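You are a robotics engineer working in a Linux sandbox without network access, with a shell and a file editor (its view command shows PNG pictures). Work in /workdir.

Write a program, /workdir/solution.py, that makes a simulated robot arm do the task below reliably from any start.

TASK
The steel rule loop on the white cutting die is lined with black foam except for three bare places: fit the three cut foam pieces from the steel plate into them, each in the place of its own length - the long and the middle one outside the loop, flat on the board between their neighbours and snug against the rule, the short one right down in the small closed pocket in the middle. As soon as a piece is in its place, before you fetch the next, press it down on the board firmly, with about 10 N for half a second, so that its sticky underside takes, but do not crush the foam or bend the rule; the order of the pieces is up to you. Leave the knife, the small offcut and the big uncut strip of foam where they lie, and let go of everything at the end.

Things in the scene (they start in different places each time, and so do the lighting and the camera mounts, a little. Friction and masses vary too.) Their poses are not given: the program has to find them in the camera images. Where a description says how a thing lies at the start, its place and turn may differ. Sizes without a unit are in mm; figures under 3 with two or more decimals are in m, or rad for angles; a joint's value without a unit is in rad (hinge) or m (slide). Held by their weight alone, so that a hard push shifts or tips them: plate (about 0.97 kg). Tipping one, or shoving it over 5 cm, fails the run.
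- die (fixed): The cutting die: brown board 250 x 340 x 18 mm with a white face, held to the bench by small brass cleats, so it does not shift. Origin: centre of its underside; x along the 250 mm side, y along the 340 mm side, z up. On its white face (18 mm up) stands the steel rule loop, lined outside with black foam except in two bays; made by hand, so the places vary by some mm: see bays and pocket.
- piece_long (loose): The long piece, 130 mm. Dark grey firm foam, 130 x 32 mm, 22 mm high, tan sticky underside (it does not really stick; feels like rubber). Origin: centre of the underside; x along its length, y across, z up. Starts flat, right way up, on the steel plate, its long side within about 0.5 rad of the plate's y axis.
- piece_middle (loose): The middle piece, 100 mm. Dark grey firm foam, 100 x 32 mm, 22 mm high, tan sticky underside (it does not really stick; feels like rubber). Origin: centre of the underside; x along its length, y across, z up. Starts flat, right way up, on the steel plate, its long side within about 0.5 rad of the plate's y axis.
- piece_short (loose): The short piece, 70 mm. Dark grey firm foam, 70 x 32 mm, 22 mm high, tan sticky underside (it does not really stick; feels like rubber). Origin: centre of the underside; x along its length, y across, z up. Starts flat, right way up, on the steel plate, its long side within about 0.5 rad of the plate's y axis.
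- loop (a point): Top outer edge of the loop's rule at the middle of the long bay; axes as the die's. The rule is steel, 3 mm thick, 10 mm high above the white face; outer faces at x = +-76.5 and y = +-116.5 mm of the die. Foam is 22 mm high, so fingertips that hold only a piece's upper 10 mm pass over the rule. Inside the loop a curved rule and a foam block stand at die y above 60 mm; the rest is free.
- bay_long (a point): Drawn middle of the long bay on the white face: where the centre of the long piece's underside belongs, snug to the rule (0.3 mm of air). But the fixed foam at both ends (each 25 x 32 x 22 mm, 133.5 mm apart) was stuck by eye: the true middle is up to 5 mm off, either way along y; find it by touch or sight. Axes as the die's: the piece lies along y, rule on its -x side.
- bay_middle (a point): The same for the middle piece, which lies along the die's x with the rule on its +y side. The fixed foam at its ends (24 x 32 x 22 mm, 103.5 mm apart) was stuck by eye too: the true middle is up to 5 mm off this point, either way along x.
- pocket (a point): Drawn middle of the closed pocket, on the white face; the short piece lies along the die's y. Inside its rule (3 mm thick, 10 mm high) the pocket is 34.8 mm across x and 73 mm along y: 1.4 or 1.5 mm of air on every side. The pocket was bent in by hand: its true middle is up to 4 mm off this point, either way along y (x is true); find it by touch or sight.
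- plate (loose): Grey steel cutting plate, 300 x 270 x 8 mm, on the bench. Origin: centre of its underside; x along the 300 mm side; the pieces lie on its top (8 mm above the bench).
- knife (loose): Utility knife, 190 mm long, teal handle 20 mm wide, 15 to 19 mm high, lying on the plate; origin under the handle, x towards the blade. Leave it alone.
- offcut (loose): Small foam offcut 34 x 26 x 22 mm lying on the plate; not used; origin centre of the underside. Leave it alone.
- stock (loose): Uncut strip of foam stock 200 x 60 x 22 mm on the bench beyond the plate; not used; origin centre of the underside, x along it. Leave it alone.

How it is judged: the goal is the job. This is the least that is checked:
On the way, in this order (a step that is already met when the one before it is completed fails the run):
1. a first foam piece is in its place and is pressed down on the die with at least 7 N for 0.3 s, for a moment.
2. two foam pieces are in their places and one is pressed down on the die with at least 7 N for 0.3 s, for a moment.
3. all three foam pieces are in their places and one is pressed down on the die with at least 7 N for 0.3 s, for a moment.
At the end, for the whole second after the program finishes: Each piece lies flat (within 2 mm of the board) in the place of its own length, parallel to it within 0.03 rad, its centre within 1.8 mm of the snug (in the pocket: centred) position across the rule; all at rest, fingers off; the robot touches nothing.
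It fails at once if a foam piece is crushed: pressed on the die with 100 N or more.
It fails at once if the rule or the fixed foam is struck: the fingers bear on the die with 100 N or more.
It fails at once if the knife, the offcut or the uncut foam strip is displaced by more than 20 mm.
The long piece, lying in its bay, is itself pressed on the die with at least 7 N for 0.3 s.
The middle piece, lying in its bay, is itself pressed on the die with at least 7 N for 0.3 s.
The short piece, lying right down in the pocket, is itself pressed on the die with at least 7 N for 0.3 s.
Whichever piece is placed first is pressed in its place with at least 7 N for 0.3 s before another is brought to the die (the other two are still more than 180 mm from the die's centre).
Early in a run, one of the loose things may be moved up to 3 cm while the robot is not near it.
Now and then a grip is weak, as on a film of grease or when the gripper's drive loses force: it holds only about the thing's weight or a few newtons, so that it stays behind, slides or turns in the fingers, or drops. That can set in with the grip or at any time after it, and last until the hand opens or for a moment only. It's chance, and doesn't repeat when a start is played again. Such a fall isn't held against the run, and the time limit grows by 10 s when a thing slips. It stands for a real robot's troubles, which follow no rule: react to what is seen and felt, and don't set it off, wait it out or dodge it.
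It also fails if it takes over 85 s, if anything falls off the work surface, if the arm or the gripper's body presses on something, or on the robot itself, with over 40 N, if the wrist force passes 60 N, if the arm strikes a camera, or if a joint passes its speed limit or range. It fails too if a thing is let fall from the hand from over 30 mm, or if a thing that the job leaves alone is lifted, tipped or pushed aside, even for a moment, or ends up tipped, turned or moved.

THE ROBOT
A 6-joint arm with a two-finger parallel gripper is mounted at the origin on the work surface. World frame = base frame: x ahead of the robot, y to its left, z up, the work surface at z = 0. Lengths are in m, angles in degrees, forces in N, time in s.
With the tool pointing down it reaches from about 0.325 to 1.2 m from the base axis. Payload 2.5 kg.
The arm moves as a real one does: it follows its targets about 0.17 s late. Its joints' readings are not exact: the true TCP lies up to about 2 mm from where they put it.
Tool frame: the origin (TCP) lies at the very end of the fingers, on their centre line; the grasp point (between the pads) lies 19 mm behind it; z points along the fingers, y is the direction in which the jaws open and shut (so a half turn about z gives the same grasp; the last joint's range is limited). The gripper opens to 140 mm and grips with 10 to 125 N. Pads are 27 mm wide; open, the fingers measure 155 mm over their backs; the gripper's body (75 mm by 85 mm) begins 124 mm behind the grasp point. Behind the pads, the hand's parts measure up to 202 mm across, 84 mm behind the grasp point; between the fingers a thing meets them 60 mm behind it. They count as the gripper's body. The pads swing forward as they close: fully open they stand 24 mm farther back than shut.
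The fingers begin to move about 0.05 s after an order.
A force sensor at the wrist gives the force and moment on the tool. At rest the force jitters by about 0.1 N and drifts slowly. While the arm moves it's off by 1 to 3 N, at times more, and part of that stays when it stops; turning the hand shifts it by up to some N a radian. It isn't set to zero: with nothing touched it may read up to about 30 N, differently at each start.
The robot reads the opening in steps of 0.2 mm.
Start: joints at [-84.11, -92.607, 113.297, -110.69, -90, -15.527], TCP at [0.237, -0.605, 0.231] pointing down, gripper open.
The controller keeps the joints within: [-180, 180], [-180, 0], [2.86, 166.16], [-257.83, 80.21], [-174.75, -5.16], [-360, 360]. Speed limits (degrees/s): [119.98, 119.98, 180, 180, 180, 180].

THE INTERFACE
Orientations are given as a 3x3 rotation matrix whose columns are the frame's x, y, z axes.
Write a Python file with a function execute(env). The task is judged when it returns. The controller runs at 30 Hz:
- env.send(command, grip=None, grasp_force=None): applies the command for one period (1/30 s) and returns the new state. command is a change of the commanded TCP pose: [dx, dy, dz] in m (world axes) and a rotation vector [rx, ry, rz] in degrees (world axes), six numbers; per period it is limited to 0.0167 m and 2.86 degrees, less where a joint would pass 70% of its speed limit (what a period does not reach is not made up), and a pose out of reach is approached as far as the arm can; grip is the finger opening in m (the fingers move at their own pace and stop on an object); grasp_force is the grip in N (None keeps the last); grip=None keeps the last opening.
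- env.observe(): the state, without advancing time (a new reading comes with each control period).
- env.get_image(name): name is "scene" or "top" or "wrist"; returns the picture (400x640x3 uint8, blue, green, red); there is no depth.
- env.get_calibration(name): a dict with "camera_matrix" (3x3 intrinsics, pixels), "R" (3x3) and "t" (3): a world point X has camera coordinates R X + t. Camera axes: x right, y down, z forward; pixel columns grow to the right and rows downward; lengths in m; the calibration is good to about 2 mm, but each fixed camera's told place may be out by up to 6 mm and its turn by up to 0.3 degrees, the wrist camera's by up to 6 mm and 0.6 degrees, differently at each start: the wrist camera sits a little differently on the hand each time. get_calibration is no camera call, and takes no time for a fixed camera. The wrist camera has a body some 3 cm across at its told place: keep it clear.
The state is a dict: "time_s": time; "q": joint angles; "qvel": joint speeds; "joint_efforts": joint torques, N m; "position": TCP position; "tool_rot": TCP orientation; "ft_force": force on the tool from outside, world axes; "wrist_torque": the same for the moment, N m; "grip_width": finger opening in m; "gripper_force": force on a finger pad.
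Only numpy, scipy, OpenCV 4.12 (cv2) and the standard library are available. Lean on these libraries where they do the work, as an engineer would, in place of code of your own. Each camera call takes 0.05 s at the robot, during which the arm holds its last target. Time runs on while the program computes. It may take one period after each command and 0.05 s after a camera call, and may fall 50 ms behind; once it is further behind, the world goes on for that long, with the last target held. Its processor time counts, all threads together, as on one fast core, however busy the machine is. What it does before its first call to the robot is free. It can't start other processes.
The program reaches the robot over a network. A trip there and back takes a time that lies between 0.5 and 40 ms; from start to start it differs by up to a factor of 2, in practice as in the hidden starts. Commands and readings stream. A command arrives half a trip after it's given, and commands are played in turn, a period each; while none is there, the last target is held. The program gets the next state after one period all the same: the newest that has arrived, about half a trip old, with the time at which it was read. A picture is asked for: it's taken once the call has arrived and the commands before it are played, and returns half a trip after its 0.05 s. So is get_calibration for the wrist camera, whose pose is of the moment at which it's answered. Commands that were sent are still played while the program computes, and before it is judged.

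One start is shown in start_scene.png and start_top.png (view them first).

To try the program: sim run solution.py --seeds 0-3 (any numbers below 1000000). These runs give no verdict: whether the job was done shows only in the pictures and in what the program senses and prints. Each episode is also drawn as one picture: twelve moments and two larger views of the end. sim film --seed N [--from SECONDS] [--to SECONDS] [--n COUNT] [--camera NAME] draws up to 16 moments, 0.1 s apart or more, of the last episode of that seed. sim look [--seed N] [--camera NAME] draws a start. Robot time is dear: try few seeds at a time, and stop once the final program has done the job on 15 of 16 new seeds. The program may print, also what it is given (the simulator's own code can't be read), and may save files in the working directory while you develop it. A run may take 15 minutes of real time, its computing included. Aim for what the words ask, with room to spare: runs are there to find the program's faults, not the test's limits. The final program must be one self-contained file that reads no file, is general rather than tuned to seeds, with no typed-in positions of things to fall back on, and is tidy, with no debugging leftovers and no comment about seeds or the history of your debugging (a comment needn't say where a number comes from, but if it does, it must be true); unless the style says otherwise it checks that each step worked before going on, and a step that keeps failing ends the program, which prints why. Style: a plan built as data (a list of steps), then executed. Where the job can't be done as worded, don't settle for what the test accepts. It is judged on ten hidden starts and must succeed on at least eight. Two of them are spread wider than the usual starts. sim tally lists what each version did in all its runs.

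```bash
cd /workdir; ls -la; sim --help; sim run --help; sim film --help; sim look --help; nproc; python3 -V
```

View /workdir/start_scene.png

View /workdir/start_top.png

```text
total 720
drwxr-xr-x  3 agent agent   4096 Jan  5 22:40 .
drwxr-xr-x 23 root  root    4096 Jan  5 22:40 ..
drwxr-xr-x  2 agent agent   4096 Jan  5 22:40 pics
-rw-r--r--  1 agent agent 347367 Jan  1  1970 start_scene.png
-rw-r--r--  1 agent agent 372785 Jan  1  1970 start_top.png
usage: sim [-h] {run,look,film,tally} ...

positional arguments:
  {run,look,film,tally}

options:
  -h, --help            show this help message and exit
usage: sim run [-h] [--seeds SEEDS] [--film] program

positional arguments:
  program

options:
  -h, --help     show this help message and exit
  --seeds SEEDS
  --film
usage: sim film [-h] [--seed SEED] [--from START] [--to STOP] [--n N]
                [--camera CAMERA]

options:
  -h, --help       show this help message and exit
  --seed SEED
  --from START
  --to STOP
  --n N
  --camera CAMERA
usage: sim look [-h] [--seed SEED] [--camera CAMERA]

options:
  -h, --help       show this help message and exit
  --seed SEED
  --camera CAMERA
4
Python 3.13.15
```

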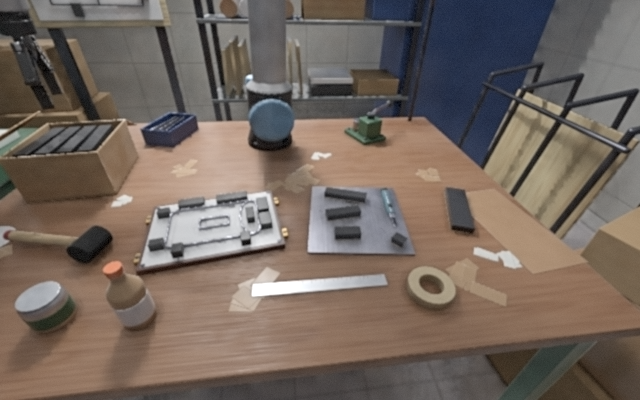

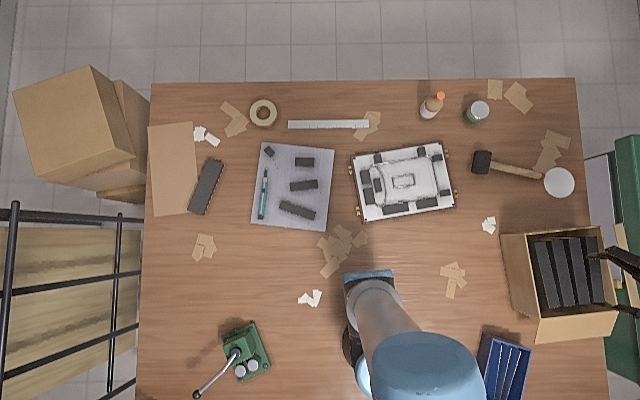

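```bash
cd /workdir; ls -la . pics; sim tally; cat > probe0.py <<'E'
import numpy as np, cv2
def execute(env):
    np.set_printoptions(precision=4,suppress=True)
    s=env.observe(); print(s)
    for n in ['scene','top','wrist']:
        c=env.get_calibration(n); print(n,c); R=np.array(c['R']); t=np.array(c['t']); print('pos',-R.T@t)
    Rt=np.array(s['tool_rot']); print(Rt.T@R.T, Rt.T@(-R.T@t-s['position']))
    print([a for a in dir(env) if not a.startswith('_')])
E
sim run probe0.py --seeds 0; sim look --seed 0 --camera wrist; for i in 1 2 3 4 5 6; do sim look --seed $i --camera top; done; ls pics; python3 -c "import cv2,scipy,matplotlib"
```

```text
.:
total 720
drwxr-xr-x  3 agent agent   4096 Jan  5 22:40 .
drwxr-xr-x 23 root  root    4096 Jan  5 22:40 ..
drwxr-xr-x  2 agent agent   4096 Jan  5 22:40 pics
-rw-r--r--  1 agent agent 347367 Jan  1  1970 start_scene.png
-rw-r--r--  1 agent agent 372785 Jan  1  1970 start_top.png

pics:
total 8
drwxr-xr-x 2 agent agent 4096 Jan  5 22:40 .
drwxr-xr-x 3 agent agent 4096 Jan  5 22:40 ..
no runs yet
seed 0: ran (1.32 s)
  peaks (forces smoothed over 0.04 s; joint_speed as a share of its limit): {'wrist_N': 0.06, 'joint_speed': 0.0}
  printed:
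    {'time_s': 0.0, 'q': array([ -84.1114,  -92.6078,  113.299 , -110.6893,  -90.0003,  -15.5303]), 'qvel': array([ 0.0608, -0.0267, -0.1137, -0.0215, -0.0687,  0.0047]), 'joint_efforts': array([  0.0165, -40.1073, -44.7069,  -4.2825,  -0.0137,   0.0085]), 'position': array([ 0.2373, -0.6051,  0.2312]), 'tool_rot': array([[ 0.3652, -0.9309, -0.    ],
           [-0.9309, -0.3652,  0.    ],
           [-0.    , -0.    , -1.    ]]), 'ft_force': array([  3.8982,   7.5762, -12.6955]), 'wrist_torque': array([ 0.2476, -0.0136,  0.0688]), 'gripper_force': 0.0, 'grip_width': 0.13991900000000002}
    scene {'camera_matrix': array([[296.4657,   0.    , 323.7617],
           [  0.    , 296.4657, 196.8072],
           [  0.    ,   0.    ,   1.    ]]), 'R': array([[ 0.1442,  0.9895,  0.0071],
           [ 0.582 , -0.079 , -0.8093],
           [-0.8003,  0.1208, -0.5873]]), 't': array([-0.2265, -0.2481,  1.3023])}
    pos [1.2193 0.0472 0.5657]
    top {'camera_matrix': array([[329.3262,   0.    , 316.4856],
           [  0.    , 329.3262, 195.9684],
           [  0.    ,   0.    ,   1.    ]]), 'R': array([[ 0.011 , -0.9999, -0.0001],
           [-0.9919, -0.0109, -0.1267],
           [ 0.1266,  0.0015, -0.9919]]), 't': array([0.1538, 0.5196, 1.1393])}
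    pos [0.3694 0.1578 1.1959]
    wrist {'camera_matrix': array([[448.0399,   0.    , 317.505 ],
           [  0.    , 448.0399, 206.5933],
           [  0.    ,   0.    ,   1.    ]]), 'R': array([[-0.9307, -0.3658,  0.    ],
           [-0.3557,  0.905 ,  0.2335],
           [-0.0854,  0.2174, -0.9723]]), 't': array([-0.006 ,  0.6012,  0.6115])}
    pos [ 0.2605 -0.6792  0.4542]
    [[ 0.0007 -0.9724 -0.2335]
     [ 1.      0.0006  0.0002]
     [-0.     -0.2335  0.9724]] [ 0.0774  0.0055 -0.223 ]
    ['MotionError', 'get_calibration', 'get_image', 'observe', 'send']
1 run
picture: /workdir/pics/look_1.png
picture: /workdir/pics/look_2.png
picture: /workdir/pics/look_3.png
picture: /workdir/pics/look_4.png
picture: /workdir/pics/look_5.png
picture: /workdir/pics/look_6.png
picture: /workdir/pics/look_7.png
look_1.png
look_2.png
look_3.png
look_4.png
look_5.png
look_6.png
look_7.png
Traceback (most recent call last):
  File "<string>", line 1, in <module>
    import cv2,scipy,matplotlib
ModuleNotFoundError: No module named 'matplotlib'
```

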